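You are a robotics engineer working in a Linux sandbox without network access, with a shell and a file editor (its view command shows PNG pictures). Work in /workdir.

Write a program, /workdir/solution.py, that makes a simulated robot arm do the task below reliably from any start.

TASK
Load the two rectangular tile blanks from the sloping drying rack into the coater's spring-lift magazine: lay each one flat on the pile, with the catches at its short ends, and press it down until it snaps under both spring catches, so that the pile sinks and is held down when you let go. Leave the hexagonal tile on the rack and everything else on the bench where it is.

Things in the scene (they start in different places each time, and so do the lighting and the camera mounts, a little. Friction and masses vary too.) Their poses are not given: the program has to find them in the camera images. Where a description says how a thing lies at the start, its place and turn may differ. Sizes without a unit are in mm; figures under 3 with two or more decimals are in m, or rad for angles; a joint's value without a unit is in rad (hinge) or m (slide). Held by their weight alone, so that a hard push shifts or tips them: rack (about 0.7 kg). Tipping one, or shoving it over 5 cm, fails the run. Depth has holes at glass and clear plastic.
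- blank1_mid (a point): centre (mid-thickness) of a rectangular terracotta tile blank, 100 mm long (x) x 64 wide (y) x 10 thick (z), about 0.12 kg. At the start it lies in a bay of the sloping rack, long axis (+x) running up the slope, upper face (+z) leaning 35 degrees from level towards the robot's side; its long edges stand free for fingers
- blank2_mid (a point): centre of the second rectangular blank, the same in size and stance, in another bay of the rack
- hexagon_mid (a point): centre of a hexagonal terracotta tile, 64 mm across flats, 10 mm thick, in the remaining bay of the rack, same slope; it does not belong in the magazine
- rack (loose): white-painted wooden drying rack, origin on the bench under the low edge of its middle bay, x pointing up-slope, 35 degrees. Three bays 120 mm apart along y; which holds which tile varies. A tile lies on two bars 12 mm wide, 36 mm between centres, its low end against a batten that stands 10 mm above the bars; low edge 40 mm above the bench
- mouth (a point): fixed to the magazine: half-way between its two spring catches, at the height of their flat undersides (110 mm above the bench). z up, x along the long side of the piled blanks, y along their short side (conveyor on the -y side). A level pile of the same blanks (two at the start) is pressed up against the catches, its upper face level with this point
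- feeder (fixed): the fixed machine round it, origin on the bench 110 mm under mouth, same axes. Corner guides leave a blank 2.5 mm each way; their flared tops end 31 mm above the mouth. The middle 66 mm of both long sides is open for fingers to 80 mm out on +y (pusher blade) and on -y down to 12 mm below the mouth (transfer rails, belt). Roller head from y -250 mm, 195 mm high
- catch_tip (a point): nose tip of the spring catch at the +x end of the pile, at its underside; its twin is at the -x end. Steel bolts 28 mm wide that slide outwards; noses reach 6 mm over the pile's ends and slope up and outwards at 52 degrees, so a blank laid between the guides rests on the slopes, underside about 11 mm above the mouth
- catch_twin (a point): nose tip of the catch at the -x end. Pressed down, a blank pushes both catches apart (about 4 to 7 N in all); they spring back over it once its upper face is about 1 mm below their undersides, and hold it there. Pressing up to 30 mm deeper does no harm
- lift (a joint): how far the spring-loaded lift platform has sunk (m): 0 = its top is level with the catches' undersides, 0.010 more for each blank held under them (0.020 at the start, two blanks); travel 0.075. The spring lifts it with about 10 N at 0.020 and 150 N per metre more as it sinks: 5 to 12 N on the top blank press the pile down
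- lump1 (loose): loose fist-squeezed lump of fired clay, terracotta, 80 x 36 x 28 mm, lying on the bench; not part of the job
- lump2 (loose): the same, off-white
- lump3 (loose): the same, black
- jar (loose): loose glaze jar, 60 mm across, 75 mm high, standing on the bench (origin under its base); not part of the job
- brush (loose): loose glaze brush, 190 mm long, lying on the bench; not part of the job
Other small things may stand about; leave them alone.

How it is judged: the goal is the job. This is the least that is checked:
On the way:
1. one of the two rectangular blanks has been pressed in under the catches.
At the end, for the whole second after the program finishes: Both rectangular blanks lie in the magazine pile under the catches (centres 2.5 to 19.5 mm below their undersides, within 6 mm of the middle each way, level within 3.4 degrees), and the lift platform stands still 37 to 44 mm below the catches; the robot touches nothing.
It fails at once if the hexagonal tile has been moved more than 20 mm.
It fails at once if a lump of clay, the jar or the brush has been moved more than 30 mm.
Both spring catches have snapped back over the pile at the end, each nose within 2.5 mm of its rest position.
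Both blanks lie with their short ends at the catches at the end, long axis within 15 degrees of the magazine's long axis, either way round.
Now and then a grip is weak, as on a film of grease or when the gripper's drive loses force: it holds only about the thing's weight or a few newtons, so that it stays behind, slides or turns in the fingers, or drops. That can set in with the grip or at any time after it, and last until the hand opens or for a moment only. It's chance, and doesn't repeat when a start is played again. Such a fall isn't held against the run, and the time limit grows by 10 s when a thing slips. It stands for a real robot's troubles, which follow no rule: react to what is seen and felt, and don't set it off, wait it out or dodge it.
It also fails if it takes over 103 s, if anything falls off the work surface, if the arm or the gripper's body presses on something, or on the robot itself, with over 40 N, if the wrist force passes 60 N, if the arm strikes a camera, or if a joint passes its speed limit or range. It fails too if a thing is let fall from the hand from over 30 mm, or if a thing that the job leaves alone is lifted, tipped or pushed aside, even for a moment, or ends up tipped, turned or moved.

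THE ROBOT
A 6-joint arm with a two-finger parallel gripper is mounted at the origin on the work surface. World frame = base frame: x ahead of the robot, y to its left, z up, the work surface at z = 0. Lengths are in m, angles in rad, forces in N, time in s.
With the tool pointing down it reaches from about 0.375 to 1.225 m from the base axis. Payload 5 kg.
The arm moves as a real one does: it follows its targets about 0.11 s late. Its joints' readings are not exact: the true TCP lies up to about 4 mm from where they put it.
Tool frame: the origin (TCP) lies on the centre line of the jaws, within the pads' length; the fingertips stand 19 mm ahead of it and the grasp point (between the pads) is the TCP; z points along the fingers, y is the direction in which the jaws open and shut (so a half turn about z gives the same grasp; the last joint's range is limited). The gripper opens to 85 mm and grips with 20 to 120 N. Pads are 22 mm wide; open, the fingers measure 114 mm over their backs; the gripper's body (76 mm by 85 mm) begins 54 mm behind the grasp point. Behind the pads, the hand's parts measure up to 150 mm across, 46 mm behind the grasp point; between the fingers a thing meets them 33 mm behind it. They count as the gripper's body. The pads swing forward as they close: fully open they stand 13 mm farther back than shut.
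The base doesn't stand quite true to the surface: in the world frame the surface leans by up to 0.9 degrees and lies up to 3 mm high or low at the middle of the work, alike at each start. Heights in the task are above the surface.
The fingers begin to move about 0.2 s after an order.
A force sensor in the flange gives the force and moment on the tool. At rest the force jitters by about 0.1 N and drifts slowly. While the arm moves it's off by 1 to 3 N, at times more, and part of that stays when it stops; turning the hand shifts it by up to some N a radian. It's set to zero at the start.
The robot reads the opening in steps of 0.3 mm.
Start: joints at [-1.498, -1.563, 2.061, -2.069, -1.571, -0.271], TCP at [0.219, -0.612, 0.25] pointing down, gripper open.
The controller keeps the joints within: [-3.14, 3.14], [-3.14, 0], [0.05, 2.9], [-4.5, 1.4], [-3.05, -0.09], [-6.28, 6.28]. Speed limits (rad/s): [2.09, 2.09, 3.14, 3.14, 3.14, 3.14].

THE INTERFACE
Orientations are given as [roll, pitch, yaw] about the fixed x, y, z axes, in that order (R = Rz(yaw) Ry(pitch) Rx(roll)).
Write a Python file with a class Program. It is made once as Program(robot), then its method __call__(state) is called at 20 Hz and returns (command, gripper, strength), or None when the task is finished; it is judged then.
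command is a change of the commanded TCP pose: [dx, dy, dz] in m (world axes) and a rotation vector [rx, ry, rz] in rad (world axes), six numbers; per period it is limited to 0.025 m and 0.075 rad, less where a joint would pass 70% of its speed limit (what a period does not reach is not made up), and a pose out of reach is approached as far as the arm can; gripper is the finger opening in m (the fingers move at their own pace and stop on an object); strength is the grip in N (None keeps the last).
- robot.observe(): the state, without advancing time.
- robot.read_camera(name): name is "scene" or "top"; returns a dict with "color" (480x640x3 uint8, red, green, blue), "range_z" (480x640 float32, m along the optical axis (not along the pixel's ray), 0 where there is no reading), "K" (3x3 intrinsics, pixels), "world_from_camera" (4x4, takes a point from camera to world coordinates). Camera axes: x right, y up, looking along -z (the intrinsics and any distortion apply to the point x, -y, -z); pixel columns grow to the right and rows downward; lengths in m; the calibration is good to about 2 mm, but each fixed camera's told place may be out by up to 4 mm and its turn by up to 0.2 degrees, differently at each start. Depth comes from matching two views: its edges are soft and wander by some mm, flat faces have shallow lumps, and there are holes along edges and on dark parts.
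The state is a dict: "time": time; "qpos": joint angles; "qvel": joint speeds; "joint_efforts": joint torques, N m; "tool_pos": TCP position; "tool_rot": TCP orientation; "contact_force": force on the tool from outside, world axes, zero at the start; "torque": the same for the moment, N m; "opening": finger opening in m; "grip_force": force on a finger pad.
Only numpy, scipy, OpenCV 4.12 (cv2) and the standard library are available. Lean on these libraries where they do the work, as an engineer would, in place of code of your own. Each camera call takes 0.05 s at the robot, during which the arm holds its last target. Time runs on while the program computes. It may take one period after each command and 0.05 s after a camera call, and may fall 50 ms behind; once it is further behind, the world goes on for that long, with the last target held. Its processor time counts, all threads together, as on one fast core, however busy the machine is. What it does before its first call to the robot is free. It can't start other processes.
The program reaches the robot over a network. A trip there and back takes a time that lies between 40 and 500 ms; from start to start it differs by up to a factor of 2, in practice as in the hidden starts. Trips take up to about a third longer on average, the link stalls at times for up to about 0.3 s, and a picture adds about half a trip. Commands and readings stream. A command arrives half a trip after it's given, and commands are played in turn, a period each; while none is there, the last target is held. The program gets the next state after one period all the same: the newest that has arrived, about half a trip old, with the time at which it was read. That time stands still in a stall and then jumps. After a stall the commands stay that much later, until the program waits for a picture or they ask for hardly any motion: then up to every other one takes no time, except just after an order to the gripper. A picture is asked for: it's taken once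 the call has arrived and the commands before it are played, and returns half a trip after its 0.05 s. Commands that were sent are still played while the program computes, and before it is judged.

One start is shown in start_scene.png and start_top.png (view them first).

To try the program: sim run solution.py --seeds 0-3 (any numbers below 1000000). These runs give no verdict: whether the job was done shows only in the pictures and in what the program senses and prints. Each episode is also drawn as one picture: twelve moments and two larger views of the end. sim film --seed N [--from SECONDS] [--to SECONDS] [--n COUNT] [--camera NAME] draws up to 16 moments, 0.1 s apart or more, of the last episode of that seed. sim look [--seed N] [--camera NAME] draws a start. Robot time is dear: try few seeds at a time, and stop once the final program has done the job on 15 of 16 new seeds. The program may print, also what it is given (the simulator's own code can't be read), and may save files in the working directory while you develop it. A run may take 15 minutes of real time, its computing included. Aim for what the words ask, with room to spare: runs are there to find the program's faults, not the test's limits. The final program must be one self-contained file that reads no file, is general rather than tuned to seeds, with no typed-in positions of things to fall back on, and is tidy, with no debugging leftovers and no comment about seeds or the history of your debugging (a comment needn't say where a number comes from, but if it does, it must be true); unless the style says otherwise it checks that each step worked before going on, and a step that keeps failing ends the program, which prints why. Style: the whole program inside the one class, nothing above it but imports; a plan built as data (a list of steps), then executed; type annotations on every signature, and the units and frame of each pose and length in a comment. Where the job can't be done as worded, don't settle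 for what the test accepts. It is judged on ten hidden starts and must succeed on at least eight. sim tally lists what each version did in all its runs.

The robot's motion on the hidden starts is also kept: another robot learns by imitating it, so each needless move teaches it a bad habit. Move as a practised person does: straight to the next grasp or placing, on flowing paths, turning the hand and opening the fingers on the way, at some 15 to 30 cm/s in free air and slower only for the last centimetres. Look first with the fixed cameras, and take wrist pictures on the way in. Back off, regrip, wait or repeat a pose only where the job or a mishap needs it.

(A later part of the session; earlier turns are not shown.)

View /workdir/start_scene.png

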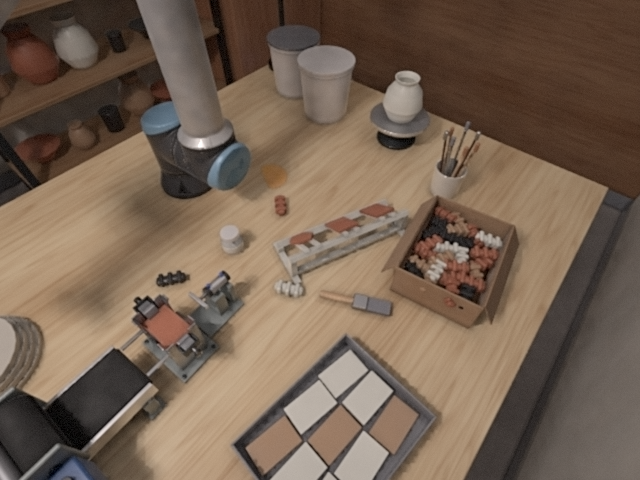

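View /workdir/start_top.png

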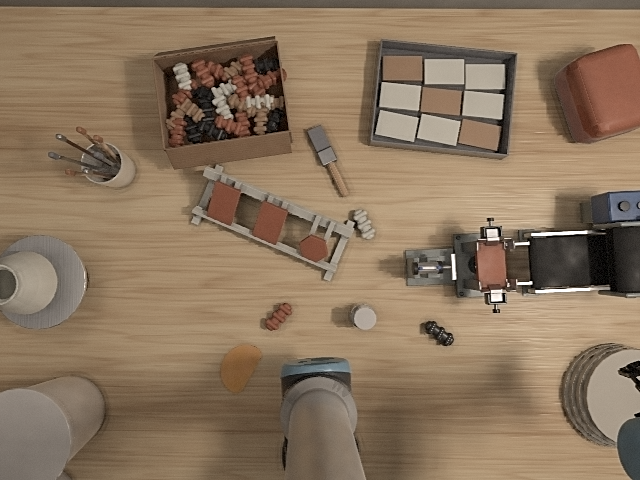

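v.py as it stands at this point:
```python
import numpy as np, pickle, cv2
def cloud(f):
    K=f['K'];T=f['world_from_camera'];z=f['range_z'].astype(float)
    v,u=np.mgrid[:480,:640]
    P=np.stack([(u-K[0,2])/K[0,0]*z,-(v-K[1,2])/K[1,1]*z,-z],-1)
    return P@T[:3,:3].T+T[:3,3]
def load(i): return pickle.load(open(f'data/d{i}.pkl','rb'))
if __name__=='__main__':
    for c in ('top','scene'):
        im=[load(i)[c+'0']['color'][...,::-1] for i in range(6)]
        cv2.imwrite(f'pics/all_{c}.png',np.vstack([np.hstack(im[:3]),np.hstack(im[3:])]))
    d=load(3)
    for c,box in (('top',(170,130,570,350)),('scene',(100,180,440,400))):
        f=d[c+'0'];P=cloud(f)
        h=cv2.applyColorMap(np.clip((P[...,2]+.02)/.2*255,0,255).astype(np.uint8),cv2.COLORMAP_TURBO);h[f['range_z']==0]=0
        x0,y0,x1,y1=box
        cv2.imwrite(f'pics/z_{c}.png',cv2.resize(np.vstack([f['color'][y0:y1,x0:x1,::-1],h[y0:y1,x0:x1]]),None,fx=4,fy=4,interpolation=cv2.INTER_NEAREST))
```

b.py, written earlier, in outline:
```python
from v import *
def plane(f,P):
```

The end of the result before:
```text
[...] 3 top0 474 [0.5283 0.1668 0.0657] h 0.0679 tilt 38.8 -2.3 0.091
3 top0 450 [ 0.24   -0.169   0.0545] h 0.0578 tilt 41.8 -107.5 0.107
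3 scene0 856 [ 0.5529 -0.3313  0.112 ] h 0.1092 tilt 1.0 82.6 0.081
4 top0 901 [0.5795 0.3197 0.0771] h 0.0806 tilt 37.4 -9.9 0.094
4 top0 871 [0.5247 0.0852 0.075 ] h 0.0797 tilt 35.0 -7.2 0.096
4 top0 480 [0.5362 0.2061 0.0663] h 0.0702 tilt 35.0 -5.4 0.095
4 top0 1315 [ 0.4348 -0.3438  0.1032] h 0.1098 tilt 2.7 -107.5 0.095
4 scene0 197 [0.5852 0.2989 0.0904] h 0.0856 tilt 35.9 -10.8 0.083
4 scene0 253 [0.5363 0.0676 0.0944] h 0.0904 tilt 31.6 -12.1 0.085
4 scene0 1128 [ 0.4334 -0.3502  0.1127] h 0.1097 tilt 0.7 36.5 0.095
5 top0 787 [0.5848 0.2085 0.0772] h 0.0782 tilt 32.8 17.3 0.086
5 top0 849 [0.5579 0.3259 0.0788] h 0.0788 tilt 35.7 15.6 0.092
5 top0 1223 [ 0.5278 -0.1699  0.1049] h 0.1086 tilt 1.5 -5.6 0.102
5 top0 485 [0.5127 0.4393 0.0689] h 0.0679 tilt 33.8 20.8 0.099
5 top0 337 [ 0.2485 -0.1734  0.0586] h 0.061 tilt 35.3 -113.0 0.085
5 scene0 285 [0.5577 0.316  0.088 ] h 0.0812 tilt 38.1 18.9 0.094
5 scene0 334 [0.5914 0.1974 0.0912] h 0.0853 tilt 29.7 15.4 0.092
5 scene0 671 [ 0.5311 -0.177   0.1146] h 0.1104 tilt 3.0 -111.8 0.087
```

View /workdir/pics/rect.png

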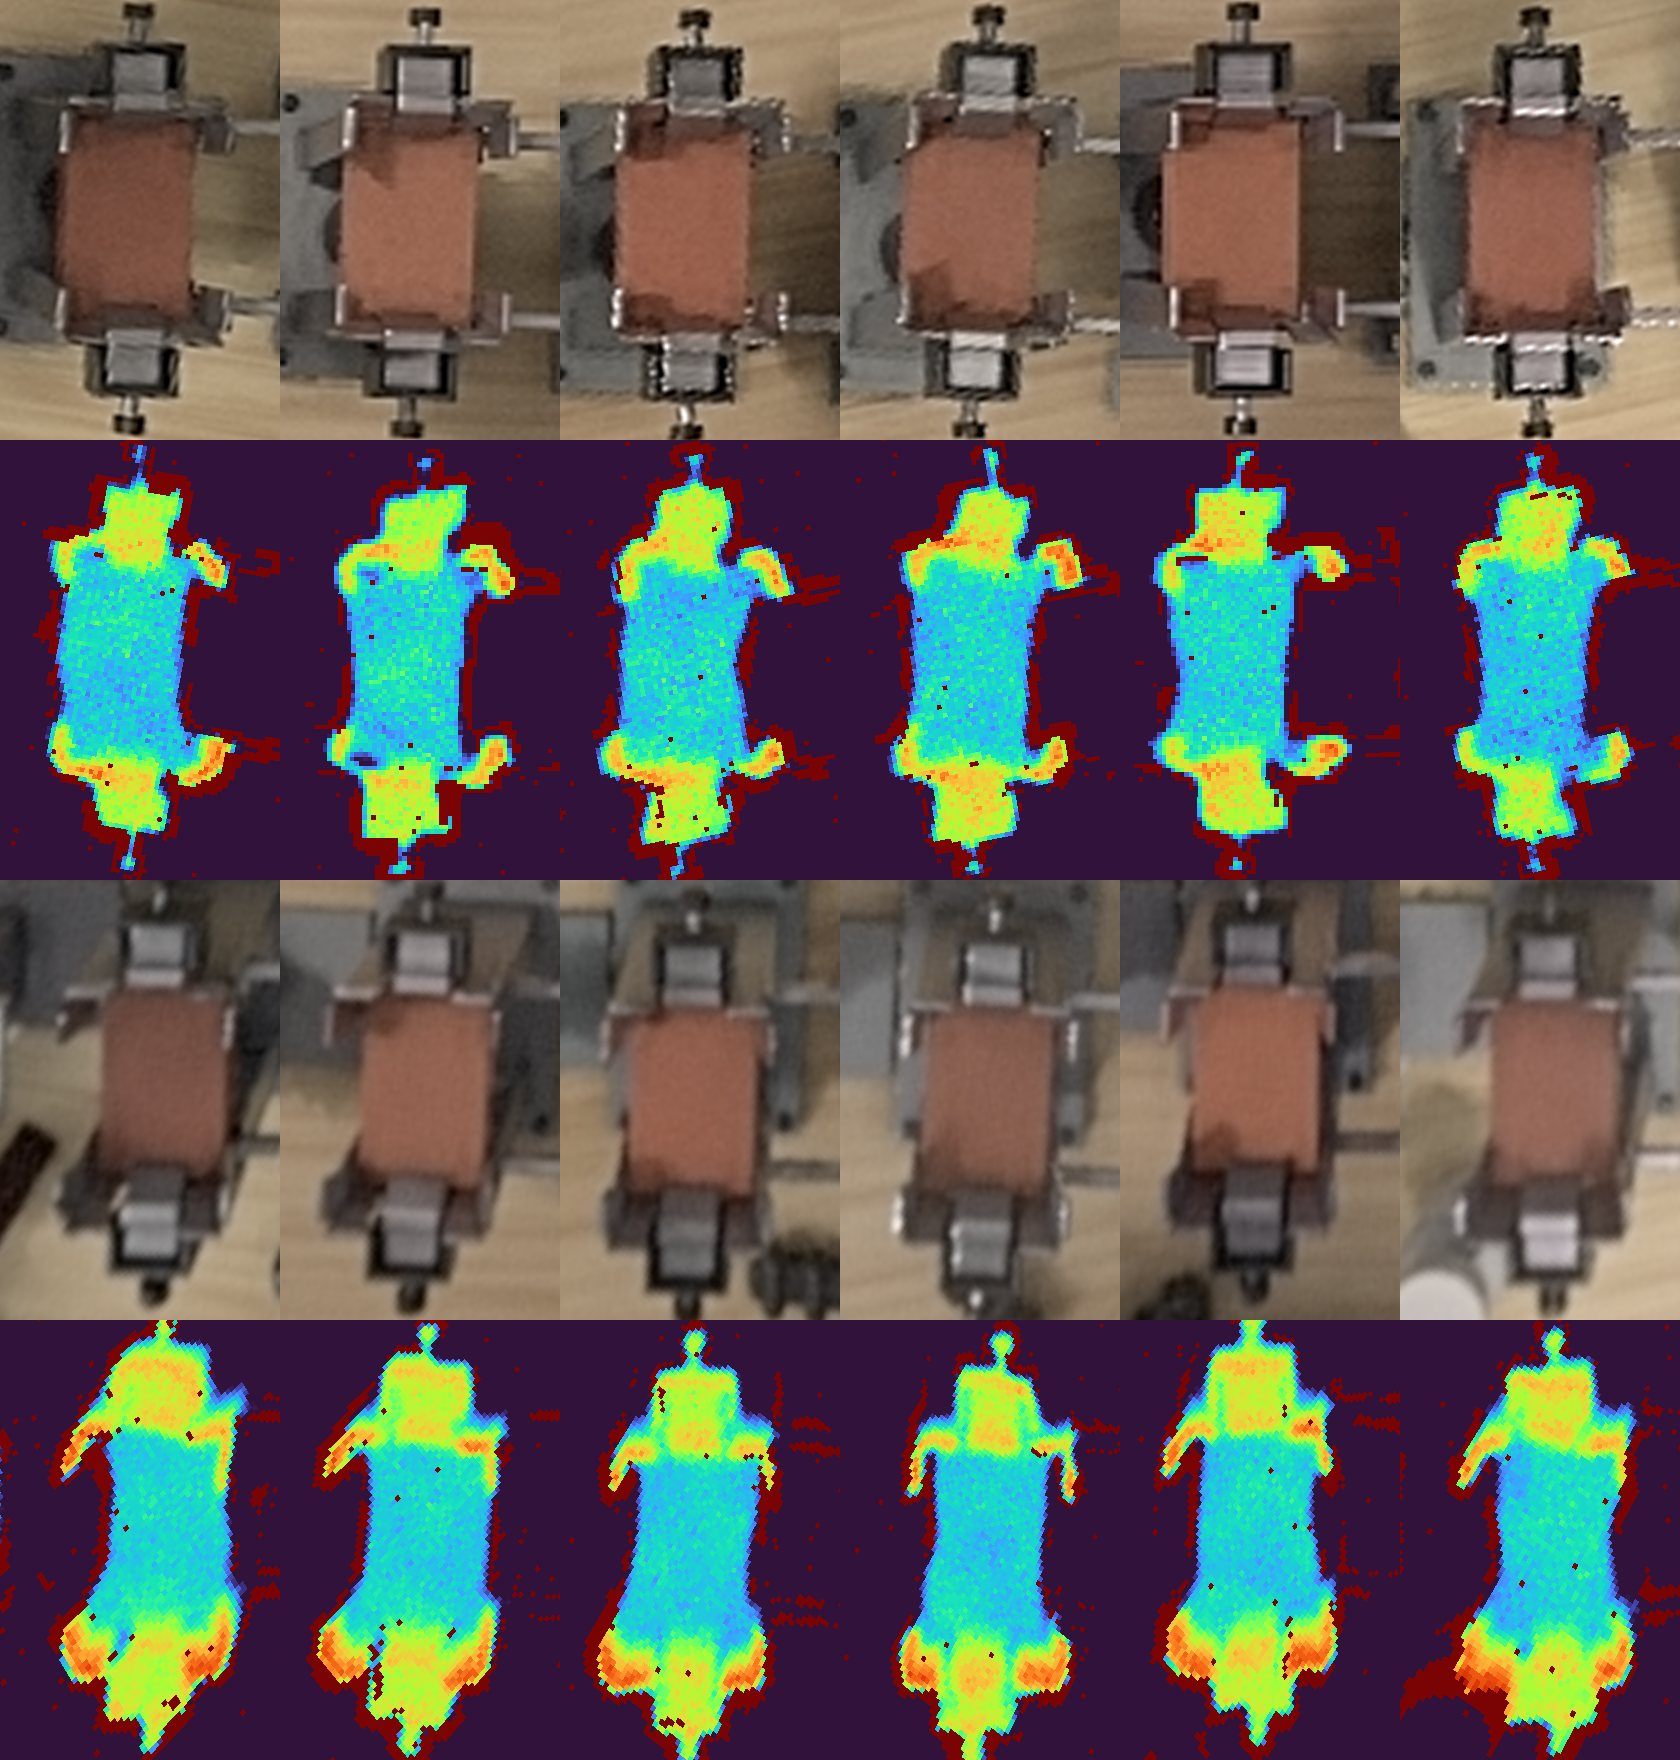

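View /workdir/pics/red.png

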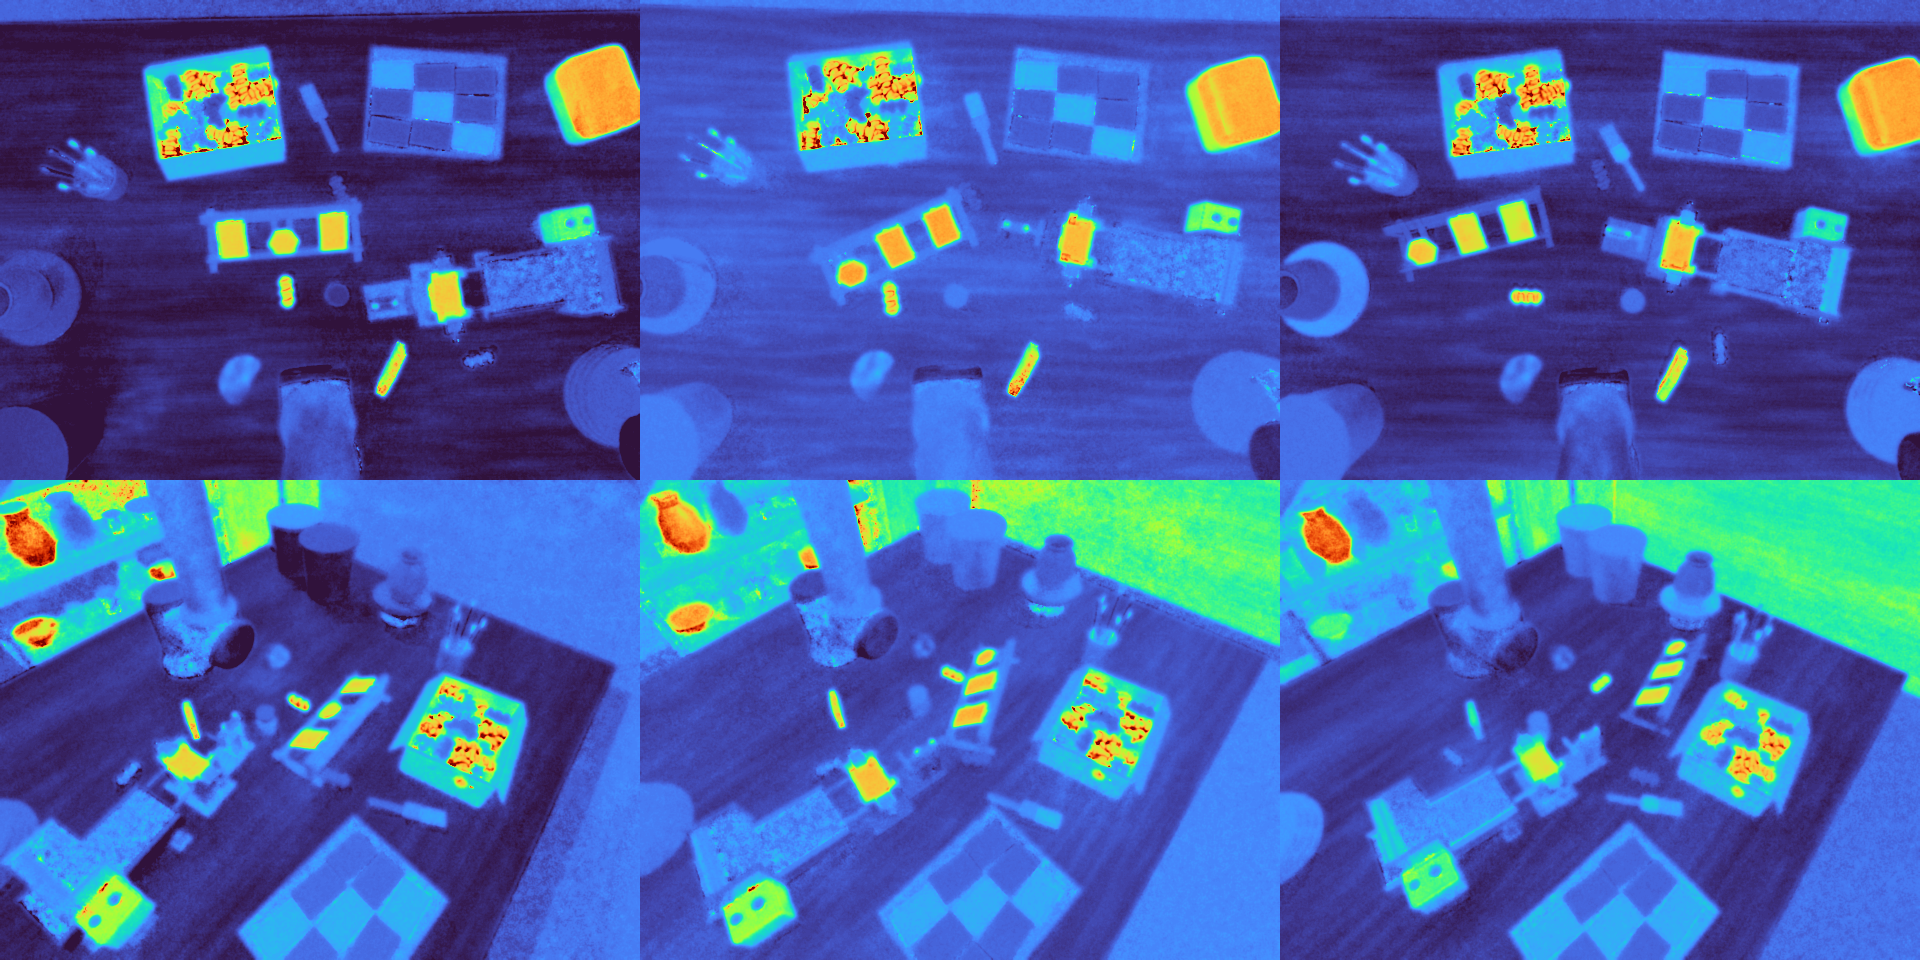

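```bash
cd /workdir; cat > c.py <<'E'
from v import *
import io,contextlib
with contextlib.redirect_stdout(io.StringIO()):
    from b import plane,proj
np.set_printoptions(precision=4,suppress=True,linewidth=150)
def tmpl(rear):
    pts=[];nr=[]
    for s in(-1,1):
        for x in np.linspace(.064,.077,6):
            for t in(-1,1): pts.append((s*x,t*.014));nr.append((0,t))
        for y in np.linspace(-.01,.01,8): pts.append((s*rear,y));nr.append((s,0))
    return np.array(pts),np.array(nr)
avg={}
for i in range(6):
    d=load(i)
    for c in ('top0','scene0'):
        f=d[c];P=cloud(f);co=plane(f,P);H=P[...,2]-P[...,0]*co[0]-P[...,1]*co[1]-co[2]
        col=cv2.GaussianBlur(f['color'].astype('f4'),(0,0),.7);red=(col[...,0]-2*col[...,1]+col[...,2])/(col.sum(-1)+20)
        lum=np.log(f['color'].astype('f4').mean(-1)+10)
        m=(red>.065)&(abs(H-.11)<.008)&(P[...,1]<-.1)&(P[...,1]>-.5)&(P[...,0]>.3)&(P[...,0]<.65)
        if c=='top0':
            r=cv2.minAreaRect(P[m][:,:2].astype('f4'));q=np.array([*r[0],np.radians((r[2]+45)%90-45)])
        def W(q,xy,h):
            cs,sn=np.cos(q[...,2:3]),np.sin(q[...,2:3])
            x=q[...,0:1]+xy[:,0]*cs-xy[:,1]*sn;y=q[...,1:2]+xy[:,0]*sn+xy[:,1]*cs
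            return np.stack([x,y,x*co[0]+y*co[1]+co[2]+h],-1)
        pts,nr=tmpl(.081)
        for st in(.002,.0005,.0002):
            g=np.mgrid[-7:8,-7:8,-4:5].reshape(3,-1).T*[st,st,st*12]+q
            s=(cv2.remap(lum,*proj(f,W(g,pts-nr*.0025,.127)),1)-cv2.remap(lum,*proj(f,W(g,pts+nr*.0025,.127)),1)).mean(1)
            q=g[s.argmax()]
        print(i,c,q[:2],np.degrees(q[2]).round(2),s.max())
        g=np.mgrid[.11:-.11:-.00025,.07:-.07:-.00025]
        for h in(.127,.11):
            X=W(q,g.reshape(2,-1).T,h).reshape(*g.shape[1:],3)
            avg.setdefault((c,h),[]).append(cv2.remap(f['color'][...,::-1].copy(),*proj(f,X),cv2.INTER_CUBIC))
        X=W(q,g.reshape(2,-1).T,.127).reshape(*g.shape[1:],3);Hh=cv2.remap(H.astype('f4'),*proj(f,X),0)
        print('   bolt h',[np.median(Hh[(abs(g[0]-x)<.004)&(abs(g[1])<.008)]).round(4) for x in(-.072,-.06,0,.06,.072)])
o=[]
for k in avg:
    a=np.mean(avg[k],0).astype('u1')
    for x,y in((.05,.032),(.081,.014),(.044,.014)):cv2.rectangle(a,(int(280-y*4000),int(440-x*4000)),(int(280+y*4000),int(440+x*4000)),(0,255,0),1)
    o.append(a)
cv2.imwrite('pics/avg.png',np.hstack(o))
E
python3 c.py
```

View /workdir/pics/avg.png

```text
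0 top0 [ 0.4037 -0.2851] 7.47 1.3830504
   bolt h [np.float32(0.1215), np.float32(0.1258), np.float32(0.1089), np.float32(0.1244), np.float32(0.1229)]
0 scene0 [ 0.4097 -0.2939] 7.47 0.71796036
   bolt h [np.float32(0.1212), np.float32(0.1248), np.float32(0.1098), np.float32(0.1253), np.float32(0.1232)]
1 top0 [ 0.5575 -0.269 ] -1.03 1.4036108
   bolt h [np.float32(0.1214), np.float32(0.1245), np.float32(0.1123), np.float32(0.1237), np.float32(0.1203)]
1 scene0 [ 0.5602 -0.2687] -0.82 0.7388371
   bolt h [np.float32(0.1218), np.float32(0.1254), np.float32(0.1095), np.float32(0.1245), np.float32(0.122)]
2 top0 [ 0.5403 -0.278 ] -12.35 1.3578094
   bolt h [np.float32(0.1206), np.float32(0.1246), np.float32(0.1109), np.float32(0.1236), np.float32(0.1218)]
2 scene0 [ 0.538  -0.2765] -12.35 0.8640046
   bolt h [np.float32(0.1225), np.float32(0.1246), np.float32(0.1096), np.float32(0.1252), np.float32(0.1207)]
3 top0 [ 0.5577 -0.3289] -14.08 1.2740185
   bolt h [np.float32(0.1249), np.float32(0.1264), np.float32(0.1102), np.float32(0.1265), np.float32(0.1229)]
3 scene0 [ 0.555  -0.3307] -13.95 0.644718
   bolt h [np.float32(0.1246), np.float32(0.1268), np.float32(0.1078), np.float32(0.1257), np.float32(0.1217)]
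4 top0 [ 0.436  -0.3449] -1.68 1.6345589
   bolt h [np.float32(0.1231), np.float32(0.1249), np.float32(0.1103), np.float32(0.1245), np.float32(0.1223)]
4 scene0 [ 0.4423 -0.3491] -1.34 0.6992713
   bolt h [np.float32(0.1228), np.float32(0.1261), np.float32(0.1095), np.float32(0.1238), np.float32(0.1235)]
5 top0 [ 0.5292 -0.1716] -12.81 1.4507554
   bolt h [np.float32(0.1218), np.float32(0.1231), np.float32(0.1087), np.float32(0.1252), np.float32(0.1233)]
5 scene0 [ 0.5302 -0.1773] -12.6 0.5992635
   bolt h [np.float32(0.1214), np.float32(0.1252), np.float32(0.111), np.float32(0.1246), np.float32(0.1249)]
```

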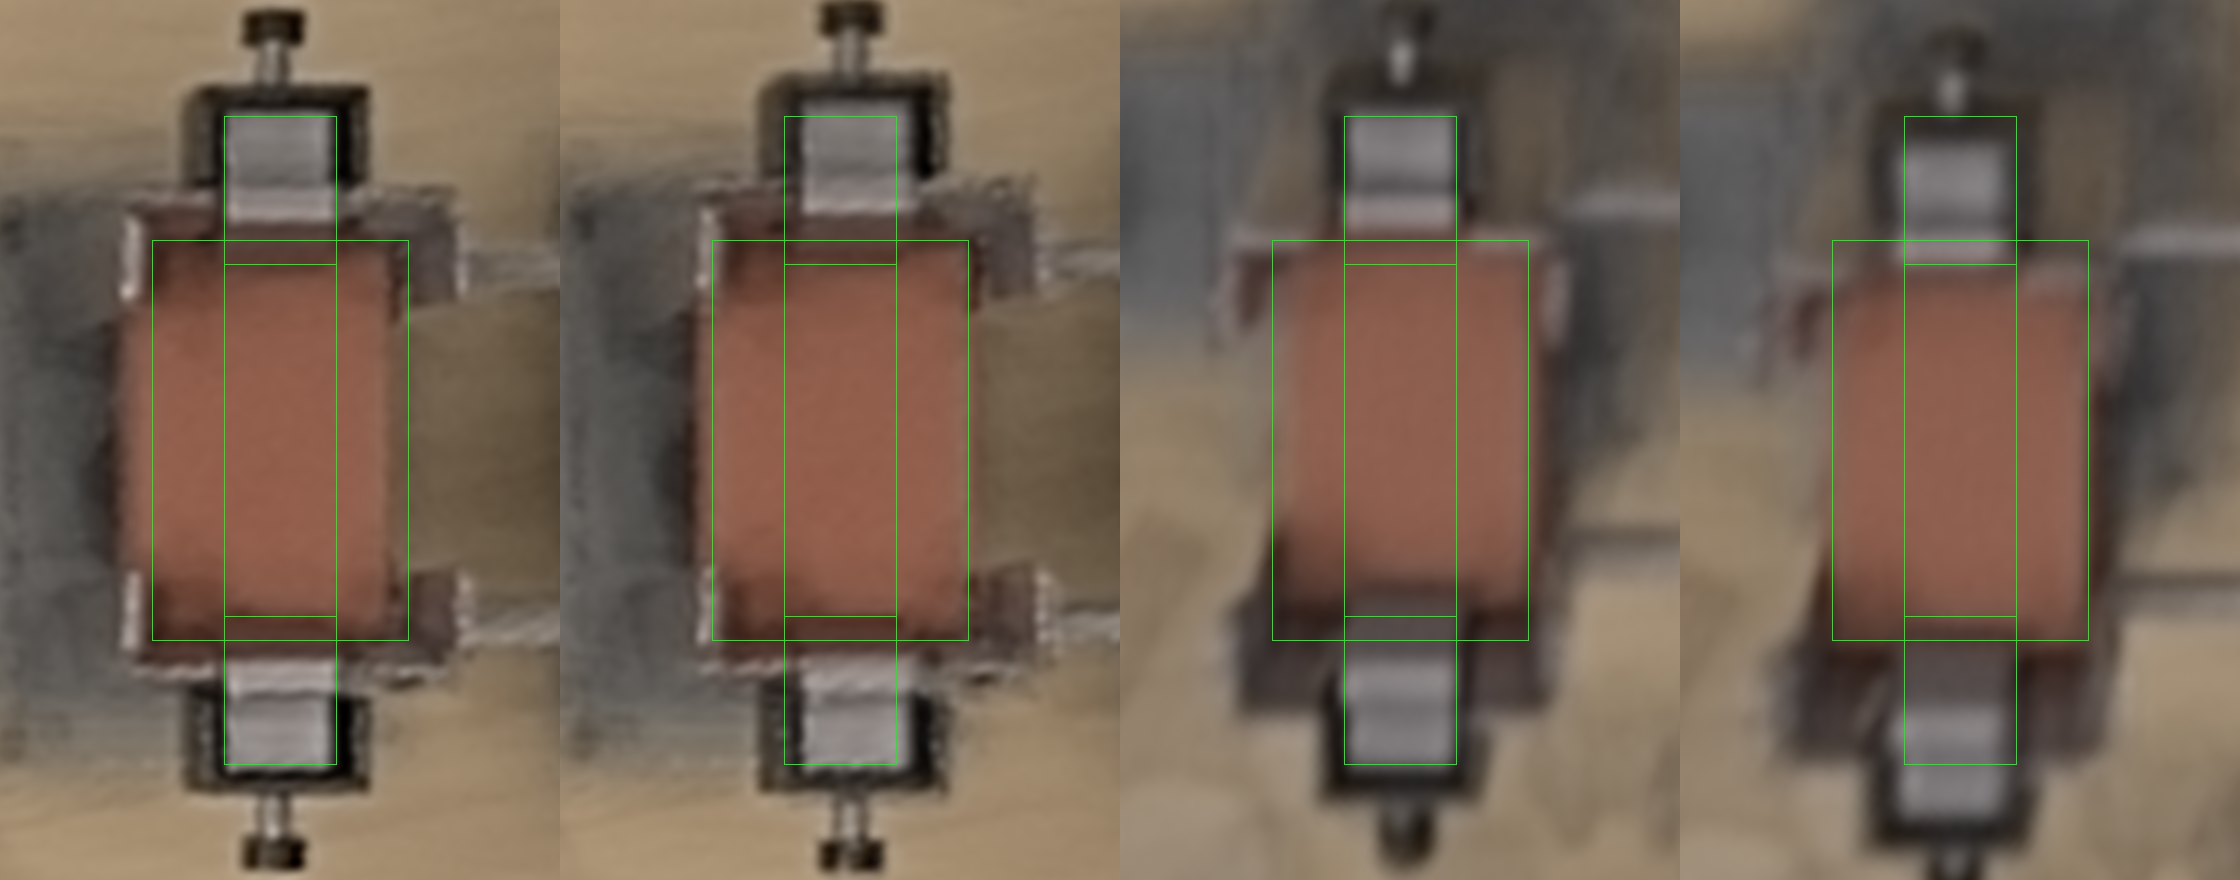

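```bash
cd /workdir; cat > solution.py <<'E'
from itertools import product
from typing import Any, Callable, Generator, NamedTuple, Optional

import cv2
import numpy as np
from scipy.ndimage import gaussian_filter1d
from scipy.spatial.transform import Rotation


class Program:
    """Loads the rectangular blanks from the drying rack into the spring-lift magazine.

    Units are m, rad, N and s. A pose is a 4x4 matrix. Unless a comment says otherwise, poses
    and points are in the bench frame: the world frame, levelled so that the bench is z = 0.
    Blank frame: origin at its centre, x along its length, z out of its upper face.
    Mouth frame: origin between the catches at their undersides, z up, +y to the pusher.
    """

    Order = tuple[np.ndarray, float, float]           # pose change (world), opening, grip
    Action = Generator[Order, None, Optional[str]]    # returns None, or what went wrong

    class Step(NamedTuple):
        name: str
        action: Callable[..., Any]
        args: tuple = ()

    class View(NamedTuple):
        K: np.ndarray        # intrinsics, pixels
        pose: np.ndarray     # camera pose, bench frame
        cloud: np.ndarray    # point per pixel, m, bench frame; NaN without a reading
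        red: np.ndarray      # terracotta index: about 0.09 on a tile, 0 on wood and steel
        light: np.ndarray    # log brightness

    # Things, m
    HALF = np.array([0.050, 0.032, 0.005])    # half sizes, blank frame
    MOUTH_HEIGHT = 0.110                      # above the bench
    GUIDE_TOP = 0.031                         # mouth frame z
    BOLT = np.array([0.082, 0.014, 0.013])    # upper rear corner of a catch bolt, mouth frame
    RACK_SLOPE = np.radians(35.0)
    RED = 0.05                                # least terracotta index of a tile

    # Hand
    OPEN = 0.085                              # m
    TIP_SHUT = 0.019                          # m, fingertips along tool z, jaws shut
    TIP_HOLDING = 0.013                       # m, the same with the jaws on a blank
    GRIP = 45.0                               # N
    TOOL_DOWN = np.diag([1.0, -1.0, -1.0, 1.0])    # tool orientation in a blank's frame

    # Motion
    PERIOD = 0.05                             # s
    CRUISE = 0.28                             # m/s in free air
    ACCEL = 0.7                               # m/s^2
    TURN_RATE = 1.0                           # rad/s
    CLEAR_HEIGHT = 0.185                      # m, TCP above the bench, clear of rack and magazine
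    LOOK_AT = np.array([0.0, 0.090, 0.062])   # m, mouth frame: where a held blank is measured
    PRESS_DEPTH = 0.005                       # m, blank's upper face below the catches
    MAX_FAILURES = 4                          # per kind of step

    def __init__(self, robot: Any) -> None:
        self.robot = robot
        self.state: dict = {}
        self.bench_from_world = np.eye(4)
        self.camera_poses: dict[str, np.ndarray] = {}      # corrected, bench frame
        self.first_views: dict[str, Program.View] = {}
        self.fixed_red: dict[str, np.ndarray] = {}         # pixels of red things that stay put
        self.mouth = np.eye(4)
        self.blanks: list[np.ndarray] = []                 # poses of the blanks still to load
        self.to_load = 2
        self.held = np.eye(4)                              # pose of the held blank, tool frame
        self.target = np.eye(4)                            # commanded TCP pose
        self.opening = self.OPEN                           # commanded, m
        self.script = self._execute()

    def __call__(self, state: dict) -> Optional[Order]:
        self.state = state
        return next(self.script, None)

    # ------------------------------------------------------------------ plan

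    def _make_plan(self) -> list[Step]:
        """The steps that load the blanks from where they were last seen."""
        plan = []
        for blank in self.blanks:
            if self._lies_in_mouth(blank):
                plan += [self.Step("push home", self._push_home, (blank,))]
            else:
                plan += [self.Step("grasp", self._grasp, (blank,)),
                         self.Step("carry", self._carry),
                         self.Step("press", self._press)]
        return plan + [self.Step("withdraw", self._withdraw)]

    def _execute(self) -> Generator[Order, None, None]:
        """Runs the plan. A failed step is followed by a fresh look and a new plan."""
        plan = [self.Step("survey", self._survey)]
        failures: dict[str, int] = {}
        while plan:
            step = plan.pop(0)
            problem = yield from step.action(*step.args)
            if problem:
                print(f"{self.state['time']:.1f} s, {step.name}: {problem}")
                failures[step.name] = failures.get(step.name, 0) + 1
                if failures[step.name] >= self.MAX_FAILURES:
                    print(f"Giving up: '{step.name}' keeps failing.")
                    return
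                plan = [step if step.name == "survey" else self.Step("find", self._find)]
            elif step.name in ("survey", "find"):
                plan = self._make_plan()
        print("Both blanks are held under the catches.")

    # ------------------------------------------------------------------ steps

    def _survey(self) -> Action:
        """Calibrates the cameras on the bench and the catches, and finds the blanks."""
        frames = {name: self.robot.read_camera(name) for name in ("top", "scene")}
        self._level_cameras(frames)
        views = {name: self._view(name, frame) for name, frame in frames.items()}
        mouths = self._find_mouth(views)
        if mouths is None:
            return "the magazine's catches are not in sight"
        self.mouth = self._pose(mouths["top"][:3, :3], np.mean([m[:3, 3] for m in mouths.values()], 0))
        for name, mouth in mouths.items():
            shift = self.mouth[:3, 3] - mouth[:3, 3]
            self.camera_poses[name][:3, 3] += shift
            views[name].cloud[:] += shift
        top = views["top"]
        on_rack = (top.cloud[..., 2] > 0.04) & (top.cloud[..., 2] < 0.12)
        found = self._find_blanks(top, (top.red > self.RED) & on_rack, [top])
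        self.blanks = [self._seat_on_rack(top, b) for b in found
                       if abs(np.arccos(b[2, 2]) - self.RACK_SLOPE) < 0.2]
        if len(self.blanks) != self.to_load:
            return f"{len(self.blanks)} rectangular blanks seen on the rack"
        self.blanks.sort(key=lambda b: np.linalg.norm(b[:3, 3] - self.mouth[:3, 3]))
        if self._local(self.mouth, self.blanks[0][:3, 3])[1] < 0:
            self.mouth[:3, :2] *= -1
        self.first_views = views
        self.target = self._tool()
        yield self._order(self.target)
        return None

    def _grasp(self, blank: np.ndarray) -> Action:
        """Takes a blank by its long edges, fingertips flush with its underside."""
        self.held = self.TOOL_DOWN @ self._shift(0, 0, self.HALF[2] - self.TIP_HOLDING)
        goal = blank @ np.linalg.inv(self.held)
        above = self._point(goal, [0, 0, -0.075])
        self.opening = self.OPEN
        path = self._path(self._route(above) + [goal[:3, 3]], goal, turn=(0.04, 0.05), slow=(0.02, 0.06))
        problem = yield from self._follow(path, self._force_guard(12.0))
        if problem:
            return problem
        self.opening = 0.050
        yield from self._wait(lambda: self.state["grip_force"] > 10 or self.state["opening"] < 0.056, 1.5)
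        return None if self._holding() else "the jaws shut on nothing"

    def _carry(self) -> Action:
        """Carries the blank to the magazine's side and measures how it sits in the hand."""
        lift = self._point(self.target, [0.008, 0, -0.06])
        goal = self._over_mouth(self.LOOK_AT)
        path = self._path([lift] + self._route(goal[:3, 3], lift), goal, turn=(0.025, 0.0))
        problem = yield from self._follow(path, lambda: None if self._holding() else "the blank fell")
        if problem:
            return problem
        yield from self._wait(lambda: False, 0.1)
        view = self._look("scene")
        tool = self._tool()
        blank, support = self._fit_blank([view], tool @ self.held, [0.006, 0.006, 0.006, 0.01, 0.03, 0.01])
        print("held", support, np.round(1000 * (np.linalg.inv(tool @ self.held) @ blank)[:3, 3], 1),
              np.round(Rotation.from_matrix((np.linalg.inv(tool @ self.held) @ blank)[:3, :3]).as_rotvec(degrees=True), 1))
        self.held[:3, 3] = self._local(tool, blank[:3, 3])
        return None

    def _press(self) -> Action:
        """Lowers the blank between the guides, presses it under the catches and lets go."""
        entry = self._over_mouth([0, 0, self.LOOK_AT[2]])
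        goal = self._over_mouth([0, 0, -self.HALF[2] - self.PRESS_DEPTH])
        path = self._path([entry[:3, 3], goal[:3, 3]], goal, turn=(0.0, 0.06), slow=(0.048, 0.035), blend=0.02)
        problem = yield from self._follow(path, self._force_guard(35.0))
        if problem:
            return problem
        self.opening = self.OPEN
        yield from self._wait(lambda: self.state["opening"] > 0.068, 1.5)
        self._look("scene")
        self.to_load -= 1
        return None

    def _withdraw(self) -> Action:
        goal = self.target.copy()
        goal[2, 3] = 0.24
        yield from self._follow(self._path([goal[:3, 3]], goal))
        self._look("scene")
        return None

    def _find(self) -> Action:
        yield self._order(self.target)
        return "no"

    def _lies_in_mouth(self, blank: np.ndarray) -> bool:
        return False

    # ------------------------------------------------------------------ motion

    def _over_mouth(self, place: Any) -> np.ndarray:
        """TCP pose that holds the blank level and square at `place` (m, mouth frame)."""
        blank = self.mouth @ self._shift(*place)
        if blank[:3, 0] @ (self.target @ self.held)[:3, 0] < 0:
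            blank[:3, :2] *= -1
        return blank @ np.linalg.inv(self.held)

    def _route(self, end: np.ndarray, start: Optional[np.ndarray] = None) -> list[np.ndarray]:
        """Corners of a way to `end` that crosses the bench at a clear height."""
        start = self.target[:3, 3] if start is None else start
        corners = []
        if start[2] < self.CLEAR_HEIGHT - 0.04:
            corners.append(np.array([*start[:2], self.CLEAR_HEIGHT]))
        return corners + [end]

    def _path(self, corners: list[np.ndarray], goal: np.ndarray, turn: tuple[float, float] = (0.0, 0.0),
              slow: tuple[float, float] = (0.0, 1.0), blend: float = 0.045) -> list[np.ndarray]:
        """TCP poses, one per period, from the present target through rounded corners to `goal`.

        turn: the first and last stretch (m) on which the hand does not turn.
        slow: the last stretch (m) and its speed (m/s).
        blend: how far (m) before and after a corner the path may bend.
        """
        nodes = [self.target[:3, 3]]
        nodes += [c for c, before in zip(corners, nodes + corners) if np.linalg.norm(c - before) > 1e-4]
        if len(nodes) == 1:
            return [goal]
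        t = np.linspace(0, 1, 40)[:, None]
        line = [nodes[0]]
        for before, corner, after in zip(nodes, nodes[1:], nodes[2:]):
            a, b = (corner + d * min(0.5, blend / np.linalg.norm(d)) for d in (before - corner, after - corner))
            line += list((1 - t) ** 2 * a + 2 * t * (1 - t) * corner + t ** 2 * b)
        line = np.array(line + [nodes[-1]])
        along = np.r_[0, np.cumsum(np.linalg.norm(np.diff(line, axis=0), axis=1))]
        s, ds = np.linspace(0, along[-1], int(along[-1] / 0.002) + 5, retstep=True)
        points = np.stack([np.interp(s, along, axis) for axis in line.T], 1)

        rotvec = Rotation.from_matrix(goal[:3, :3] @ self.target[:3, :3].T).as_rotvec()
        first, last = min(turn[0], 0.3 * s[-1]), max(s[-1] - turn[1], 0.5 * s[-1])
        share = np.clip((s - first) / (last - first), 0, 1)
        share = share ** 2 * (3 - 2 * share)

        bend = np.linalg.norm(np.gradient(np.gradient(points, ds, axis=0), ds, axis=0), axis=1)
        speed = np.minimum(self.CRUISE, np.sqrt(1.5 * self.ACCEL / (bend + 1e-6)))
        speed = np.minimum(speed, self.TURN_RATE / (np.linalg.norm(rotvec) * np.gradient(share, ds) + 1e-6))
        speed = np.where(s > s[-1] - slow[0], np.minimum(speed, slow[1]), speed)
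        speed[[0, -1]] = 0
        speed = np.sqrt(np.min(speed ** 2 + 2 * self.ACCEL * np.abs(s[:, None] - s), axis=1))
        times = np.r_[0, np.cumsum(2 * ds / (speed[1:] + speed[:-1]))]
        ticks = np.arange(0, times[-1] + 1.5 * self.PERIOD, self.PERIOD)
        samples = np.stack([np.interp(ticks, times, v) for v in (*points.T, share)], 1)
        samples = gaussian_filter1d(samples, 0.7, axis=0, mode="nearest")
        turns = Rotation.from_rotvec(samples[:, 3:] * rotvec).as_matrix() @ self.target[:3, :3]
        return [self._pose(r, p) for r, p in zip(turns[:-1], samples[:-1, :3])] + [goal]

    def _follow(self, path: list[np.ndarray], guard: Callable[[], Optional[str]] = lambda: None) -> Action:
        for pose in path:
            problem = guard()
            if problem:
                return problem
            yield self._order(pose)
        return None

    def _wait(self, done: Callable[[], bool], timeout: float) -> Action:
        for _ in range(round(timeout / self.PERIOD)):
            if done():
                break
            yield self._order(self.target)
        return None

    def _order(self, pose: np.ndarray) -> Order:
        """The command that moves the TCP target to `pose`."""
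        move = pose[:3, 3] - self.target[:3, 3]
        turn = Rotation.from_matrix(pose[:3, :3] @ self.target[:3, :3].T).as_rotvec()
        self.target = pose.copy()
        to_world = self.bench_from_world[:3, :3].T
        return np.r_[to_world @ move, to_world @ turn], self.opening, self.GRIP

    # ------------------------------------------------------------------ feel

    def _tool(self) -> np.ndarray:
        """Measured TCP pose."""
        turn = Rotation.from_euler("xyz", self.state["tool_rot"]).as_matrix()
        return self.bench_from_world @ self._pose(turn, self.state["tool_pos"])

    def _force(self) -> np.ndarray:
        """Force on the tool, N, bench axes."""
        return self.bench_from_world[:3, :3] @ self.state["contact_force"]

    def _force_guard(self, limit: float) -> Callable[[], Optional[str]]:
        rest = self._force()
        return lambda: "the hand met something" if np.linalg.norm(self._force() - rest) > limit else None

    def _holding(self) -> bool:
        return abs(self.state["opening"] - 2 * self.HALF[1]) < 0.006

    # ------------------------------------------------------------------ sight

    def _look(self, name: str) -> View:
        frame = self.robot.read_camera(name)
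        self.state = self.robot.observe()
        return self._view(name, frame)

    def _view(self, name: str, frame: dict) -> View:
        pose = self.camera_poses[name]
        r, g, b = cv2.split(cv2.GaussianBlur(frame["color"].astype(np.float32), (3, 3), 0.6))
        total = r + g + b + 20
        return self.View(frame["K"], pose, self._cloud(frame, pose),
                         (r - 2 * g + np.minimum(b, g)) / total, np.log(total))

    @staticmethod
    def _cloud(frame: dict, pose: np.ndarray) -> np.ndarray:
        """Point per pixel (m), in the frame that the camera's `pose` is given in."""
        K, z = frame["K"], np.where(frame["range_z"] > 0, frame["range_z"], np.nan).astype(np.float32)
        x = ((np.arange(z.shape[1]) - K[0, 2]) / K[0, 0]).astype(np.float32)
        y = ((K[1, 2] - np.arange(z.shape[0])) / K[1, 1]).astype(np.float32)
        return cv2.transform(cv2.merge([x * z, y[:, None] * z, -z]), pose[:3])

    def _level_cameras(self, frames: dict[str, dict]) -> None:
        """Sets the bench frame from both views' mean, and levels each camera to the bench."""
        planes = {}
        for name, frame in frames.items():
            points = self._cloud(frame, frame["world_from_camera"])[::4, ::4].reshape(-1, 3)
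            points = points[(points[:, 0] > 0.1) & (np.linalg.norm(points, axis=1) < 0.95)]
            design, plane = np.c_[points[:, :2], np.ones(len(points))], np.zeros(3)
            for band in (0.025, 0.010, 0.006, 0.005):
                near = np.abs(points[:, 2] - design @ plane) < band
                plane = np.linalg.lstsq(design[near], points[near, 2], rcond=None)[0]
            planes[name] = plane    # world z = plane . (x, y, 1)

        def levelled(plane: np.ndarray) -> np.ndarray:
            turn = Rotation.from_rotvec([-plane[1], plane[0], 0]).as_matrix()
            return self._pose(turn, turn @ [0, 0, -plane[2]])

        self.bench_from_world = levelled(np.mean(list(planes.values()), 0))
        for name, frame in frames.items():
            self.camera_poses[name] = levelled(planes[name]) @ frame["world_from_camera"]
            self.camera_poses[name][:2, 3] = (self.bench_from_world @ frame["world_from_camera"])[:2, 3]

    def _sample(self, view: View, image: np.ndarray, points: np.ndarray) -> np.ndarray:
        """Values of one of the view's images at `points` (rows x columns x 3)."""
        local = self._local(view.pose, points)
        u = view.K[0, 2] - view.K[0, 0] * local[..., 0] / local[..., 2]
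        v = view.K[1, 2] + view.K[1, 1] * local[..., 1] / local[..., 2]
        return cv2.remap(image, u.astype(np.float32), v.astype(np.float32), cv2.INTER_LINEAR)

    def _faces(self, view: View, mask: np.ndarray) -> list[tuple[np.ndarray, np.ndarray]]:
        """Pose and size (m, longer side first) of the flat, tile-sized patches in `mask`."""
        mask = cv2.morphologyEx(mask.astype(np.uint8), cv2.MORPH_CLOSE, np.ones((3, 3), np.uint8))
        mask = cv2.morphologyEx(mask, cv2.MORPH_OPEN, np.ones((3, 3), np.uint8))
        inner = cv2.erode(mask, np.ones((5, 5), np.uint8)) > 0
        _, labels, stats, _ = cv2.connectedComponentsWithStats(mask)
        faces = []
        for label in np.flatnonzero((stats[:, 4] > 120) & (stats[:, 4] < 2500)):
            left, top, width, height, _ = stats[label]
            box = np.s_[top:top + height, left:left + width]
            patch = (labels[box] == label) & np.isfinite(view.cloud[box][..., 2])
            core = view.cloud[box][patch & inner[box]].astype(float)
            if len(core) < 30:
                continue
            centre, eye = core.mean(0), view.pose[:3, 3]
            spread, axes = np.linalg.eigh(np.cov(core.T))
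            if spread[0] > 0.004 ** 2:
                continue
            normal = axes[:, 0] * np.sign(axes[2, 0])
            rays = view.cloud[box][patch] - eye
            flat = eye + rays * ((centre - eye) @ normal / (rays @ normal))[:, None]
            plane = self._pose(np.c_[axes[:, 2], np.cross(normal, axes[:, 2]), normal], centre)
            middle, size, angle = cv2.minAreaRect(self._local(plane, flat)[:, :2].astype(np.float32))
            spin = Rotation.from_euler("z", angle + 90 * (size[1] > size[0]), degrees=True).as_matrix()
            faces.append((plane @ self._pose(spin, [*middle, 0]), np.sort(size)[::-1]))
        return faces

    def _find_mouth(self, views: dict[str, View]) -> Optional[dict[str, np.ndarray]]:
        """The mouth's pose as each camera sees it."""
        top = views["top"]
        at_height = np.abs(top.cloud[..., 2] - self.MOUTH_HEIGHT) < 0.008
        fits = [self._fit_catches(top, np.array([*face[:2, 3], np.arctan2(face[1, 0], face[0, 0])]), 0.03)
                for face, size in self._faces(top, (top.red > self.RED) & at_height)
                if face[2, 2] > 0.97 and np.all(np.abs(size - 2 * self.HALF[:2]) < 0.03)]
        place, contrast = max(fits, key=lambda fit: fit[1], default=(None, 0.0))
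        other, other_contrast = self._fit_catches(views["scene"], place, 0.003) if fits else (None, 0.0)
        print("mouth", place, contrast, other, other_contrast)
        if contrast < 0.4 or other_contrast < 0.2:
            return None
        return {name: self._pose(Rotation.from_euler("z", yaw).as_matrix(), [x, y, self.MOUTH_HEIGHT])
                for name, (x, y, yaw) in (("top", place), ("scene", other))}

    def _fit_catches(self, view: View, place: np.ndarray, yaw_step: float) -> tuple[np.ndarray, float]:
        """Refines the mouth's (x, y, yaw) on the edges of the bright bolts in their dark housings."""
        rear, side, height = self.BOLT
        edges = [(end * x + 1j * flank * side, 1j * flank) for end, flank in product((-1, 1), repeat=2)
                 for x in np.linspace(rear - 0.017, rear - 0.004, 4)]
        edges += [(end * rear + 1j * y, end) for end in (-1, 1) for y in np.linspace(-0.01, 0.01, 6)]
        spots, outward = np.array(edges).T    # mouth frame, as x + iy
        probes = np.r_[spots - 0.0025 * outward, spots + 0.0025 * outward]
        for reach, step, turn in ((8, 0.002, yaw_step), (4, 0.0005, 0.008), (3, 0.0002, 0.002)):
            tries = place + np.mgrid[-reach:reach + 1, -reach:reach + 1, -4:5].reshape(3, -1).T * [step, step, turn]
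            xy = (tries[:, :1] + 1j * tries[:, 1:2]) + np.exp(1j * tries[:, 2:]) * probes
            points = np.stack([xy.real, xy.imag, np.full(xy.shape, self.MOUTH_HEIGHT + height)], -1)
            inside, outside = np.hsplit(self._sample(view, view.light, points), 2)
            contrast = (inside - outside).mean(1)
            place = tries[contrast.argmax()]
        return place, float(contrast.max())

    def _find_blanks(self, view: View, mask: np.ndarray, views: list[View]) -> list[np.ndarray]:
        """Poses of the blanks among the patches of `mask`."""
        blanks = []
        for face, size in self._faces(view, mask):
            if np.any(np.abs(size - 2 * self.HALF[:2]) > 0.018):
                continue
            blank, support = self._fit_blank(views, face @ self._shift(0, 0, -self.HALF[2]), [0.01] * 3 + [0.1] * 3)
            print("blank", support, size)
            if support > 0.6:
                blanks.append(blank)
        return blanks

    def _seat_on_rack(self, view: View, blank: np.ndarray) -> np.ndarray:
        """Refits a blank with the rack's known slope; its x then points up the slope."""
        upslope = blank[:3, 0] * np.sign(blank[2, 0])
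        turn = Rotation.from_euler("yz", [-self.RACK_SLOPE, np.arctan2(upslope[1], upslope[0])]).as_matrix()
        return self._fit_blank([view], self._pose(turn, blank[:3, 3]), [0.01] * 3 + [0.002, 0.002, 0.05])[0]

    def _fit_blank(self, views: list[View], guess: np.ndarray, doubt: list[float]) -> tuple[np.ndarray, float]:
        """Fits a blank's pose to its outline and its upper face's depth.

        doubt: how far `guess` may be out, along (m) and about (rad) the blank's axes.
        Also returns the share of the outline that the best view confirms.
        """
        change, stiffness = np.zeros(6), np.diag(1 / np.square(doubt))
        for tolerance in (0.006, 0.004, 0.002, 0.0015, 0.0015):
            blank = guess @ self._pose(Rotation.from_rotvec(change[3:]).as_matrix(), change[:3])
            normal, gradient, support = stiffness.copy(), -stiffness @ change, 0.0
            for view in views:
                outline, face = self._outline_gaps(view, blank), self._face_gaps(view, blank)
                support = max(support, float(np.mean(np.abs(outline[2]) < 0.0025)))
                for (spots, directions, gaps), noise, scale in ((outline, 0.002, tolerance), (face, 0.008, 0.005)):
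                    seen = np.isfinite(gaps)
                    rows = np.c_[directions, np.cross(spots, directions)][seen]
                    weights = 1 / (1 + (gaps[seen] / scale) ** 2) / noise ** 2
                    normal += (rows.T * weights) @ rows
                    gradient += (rows.T * weights) @ gaps[seen]
            change += np.linalg.solve(normal, gradient)
        return guess @ self._pose(Rotation.from_rotvec(change[3:]).as_matrix(), change[:3]), support

    def _outline_gaps(self, view: View, blank: np.ndarray) -> tuple[np.ndarray, np.ndarray, np.ndarray]:
        """Spots on a blank's silhouette, their outward directions (blank frame), and how far
        out (m) the red really ends there; NaN where no edge shows."""
        eye = self._local(blank, view.pose[:3, 3])
        spots, directions = [], []
        for axis, sign in product((0, 1), (-1, 1)):
            reach = self.HALF[1 - axis] - 0.004
            edge = np.zeros((int(reach / 0.002), 3))
            edge[:, 1 - axis] = np.linspace(-reach, reach, len(edge))
            edge[:, axis] = sign * self.HALF[axis]
            edge[:, 2] = -self.HALF[2] if sign * eye[axis] > self.HALF[axis] else self.HALF[2]
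            outward = np.cross(edge[0] - eye, np.eye(3)[1 - axis])
            outward *= np.sign(outward @ edge[0]) / np.linalg.norm(outward)
            spots.append(edge)
            directions.append(np.tile(outward, (len(edge), 1)))
        spots, directions = np.vstack(spots), np.vstack(directions)
        offsets, step = np.linspace(-0.013, 0.013, 53, retstep=True)
        red = self._sample(view, view.red, self._point(blank, spots[:, None] + offsets[:, None] * directions[:, None]))
        span = 9    # samples from an edge to the plain colour on either side
        inside, outside = red[:, :-2 * span], red[:, 2 * span:]
        excess = red[:, span:-span] - (inside + outside) / 2
        crossing = (excess[:, :-1] > 0) & (excess[:, 1:] <= 0)
        drop = np.where(crossing & (inside[:, 1:] > self.RED), (inside - outside)[:, 1:], 0)
        rows, best = np.arange(len(red)), drop.argmax(1)
        before, after = excess[rows, best], excess[rows, best + 1]
        gaps = offsets[span + best] + step * before / np.maximum(before - after, 1e-9)
        return spots, directions, np.where(drop[rows, best] > 0.035, gaps, np.nan)

    def _face_gaps(self, view: View, blank: np.ndarray) -> tuple[np.ndarray, np.ndarray, np.ndarray]:
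        """Spots on a blank's upper face, their normals (blank frame), and how far above (m)
        the face they are seen; NaN where there is no terracotta."""
        spots = np.array(list(product(np.linspace(-0.04, 0.04, 17), np.linspace(-0.022, 0.022, 9), self.HALF[2:])))
        points = self._point(blank, spots)[None]
        gaps = self._local(blank, self._sample(view, view.cloud, points)[0])[:, 2] - self.HALF[2]
        red = self._sample(view, view.red, points)[0] > self.RED
        return spots, np.tile([0.0, 0.0, 1.0], (len(spots), 1)), np.where(red, gaps, np.nan)

    # ------------------------------------------------------------------ geometry

    @staticmethod
    def _pose(rotation: np.ndarray, position: Any) -> np.ndarray:
        pose = np.eye(4)
        pose[:3, :3], pose[:3, 3] = rotation, position
        return pose

    def _shift(self, x: float, y: float, z: float) -> np.ndarray:
        return self._pose(np.eye(3), [x, y, z])

    @staticmethod
    def _point(pose: np.ndarray, local: Any) -> np.ndarray:
        """Points given in the frame `pose`, in the frame that `pose` is given in."""
        return np.asarray(local) @ pose[:3, :3].T + pose[:3, 3]

    @staticmethod
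    def _local(pose: np.ndarray, points: np.ndarray) -> np.ndarray:
        """The inverse of `_point`."""
        return (points - pose[:3, 3]) @ pose[:3, :3]
E
cat > off.py <<'E'
from v import *
import time
from solution import Program
from scipy.spatial.transform import Rotation as Ro
np.set_printoptions(precision=4,suppress=True,linewidth=150)
class R:
    def __init__(s,d):s.d=d
    def read_camera(s,n):return s.d[n+'0']
for i in range(6):
    d=load(i);p=Program(R(d));p.state=d['s'];t=time.process_time();next(p._survey());print('t',time.process_time()-t)
    for b in p.blanks:print(b[:3,3],Ro.from_matrix(b[:3,:3]).as_euler('xyz',degrees=True))
    print(p._local(p.blanks[0],p.blanks[1][:3,3]))
E
OMP_NUM_THREADS=1 python3 off.py
```

```text
mouth [ 0.4038 -0.2864 -3.0138] 1.0243252515792847 [ 0.406  -0.2914 -3.0118] 0.6434727907180786
blank 0.9459459459459459 [0.1024 0.0618]
blank 0.7162162162162162 [0.1057 0.0654]
blank 0.44594594594594594 [0.1086 0.0733]
t 0.05648518400000002
[ 0.5574 -0.0353  0.0738] [ -0.0544 -35.0067   0.9813]
[0.5437 0.206  0.0732] [  0.0684 -35.0165   3.1773]
[-0.0082  0.2415  0.0053]
mouth [ 0.5581 -0.2687 -3.1581] 1.036941409111023 [ 0.5577 -0.2677 -3.1561] 0.6730551719665527
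blank 0.5 [0.1058 0.0684]
blank 0.9054054054054054 [0.1017 0.0608]
blank 0.7837837837837838 [0.1    0.0635]
t 0.07309505700000002
[0.5576 0.0328 0.0741] [  0.0468 -35.0152  16.7154]
[0.5247 0.1478 0.0757] [ -0.3586 -35.0083  15.8526]
[0.0022 0.1196 0.0003]
mouth [ 0.5391 -0.2759 -0.2162] 0.937195360660553 [ 0.5365 -0.2764 -0.2152] 0.7489960789680481
blank 0.8648648648648649 [0.1084 0.064 ]
blank 0.5 [0.1088 0.0757]
blank 0.918918918918919 [0.108  0.0626]
t 0.049951608000000036
[0.5704 0.0355 0.0735] [  0.0446 -35.0149  25.6892]
[0.52   0.1444 0.0729] [ -0.0098 -35.0101  26.1379]
[ 0.0011  0.12   -0.0016]
mouth [ 0.5554 -0.3283 -0.2451] 1.0598856210708618 [ 0.5538 -0.33   -0.2471] 0.5820103883743286
blank 0.43243243243243246 [0.085  0.0641]
blank 0.5540540540540541 [0.1061 0.071 ]
blank 0.918918918918919 [0.1044 0.0621]
blank 0.9594594594594594 [0.1019 0.0599]
t 0.07113110899999997
[0.536  0.0464 0.0735] [  0.3854 -35.0183  -2.485 ]
[0.5447 0.2876 0.0728] [ -0.4555 -35.027   -2.7633]
[-0.0018  0.2414 -0.0012]
mouth [ 0.435  -0.3466  3.1091] 1.1928297281265259 [ 0.4393 -0.3471  3.1161] 0.638066828250885
blank 0.9054054054054054 [0.1071 0.0665]
blank 0.9459459459459459 [0.1049 0.0635]
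t 0.06719388399999993
[0.5258 0.0833 0.0736] [ -0.549  -35.0209 -12.8441]
[0.5792 0.3184 0.0736] [ -0.6112 -35.0269 -13.4406]
[-0.0002  0.241   0.0024]
mouth [ 0.5269 -0.1724  2.9178] 1.0165443420410156 [ 0.5284 -0.1744  2.9288] 0.5449222326278687
blank 0.47297297297297297 [0.0836 0.068 ]
blank 0.9324324324324325 [0.0991 0.0598]
blank 0.9864864864864865 [0.1041 0.0625]
blank 0.6216216216216216 [0.1109 0.0746]
t 0.0698308270000001
[0.5857 0.2085 0.0737] [ -0.0873 -35.0066  13.4174]
[0.5561 0.3249 0.0726] [ -0.1704 -35.0068  13.6708]
[-0.0021  0.1201  0.0003]
```

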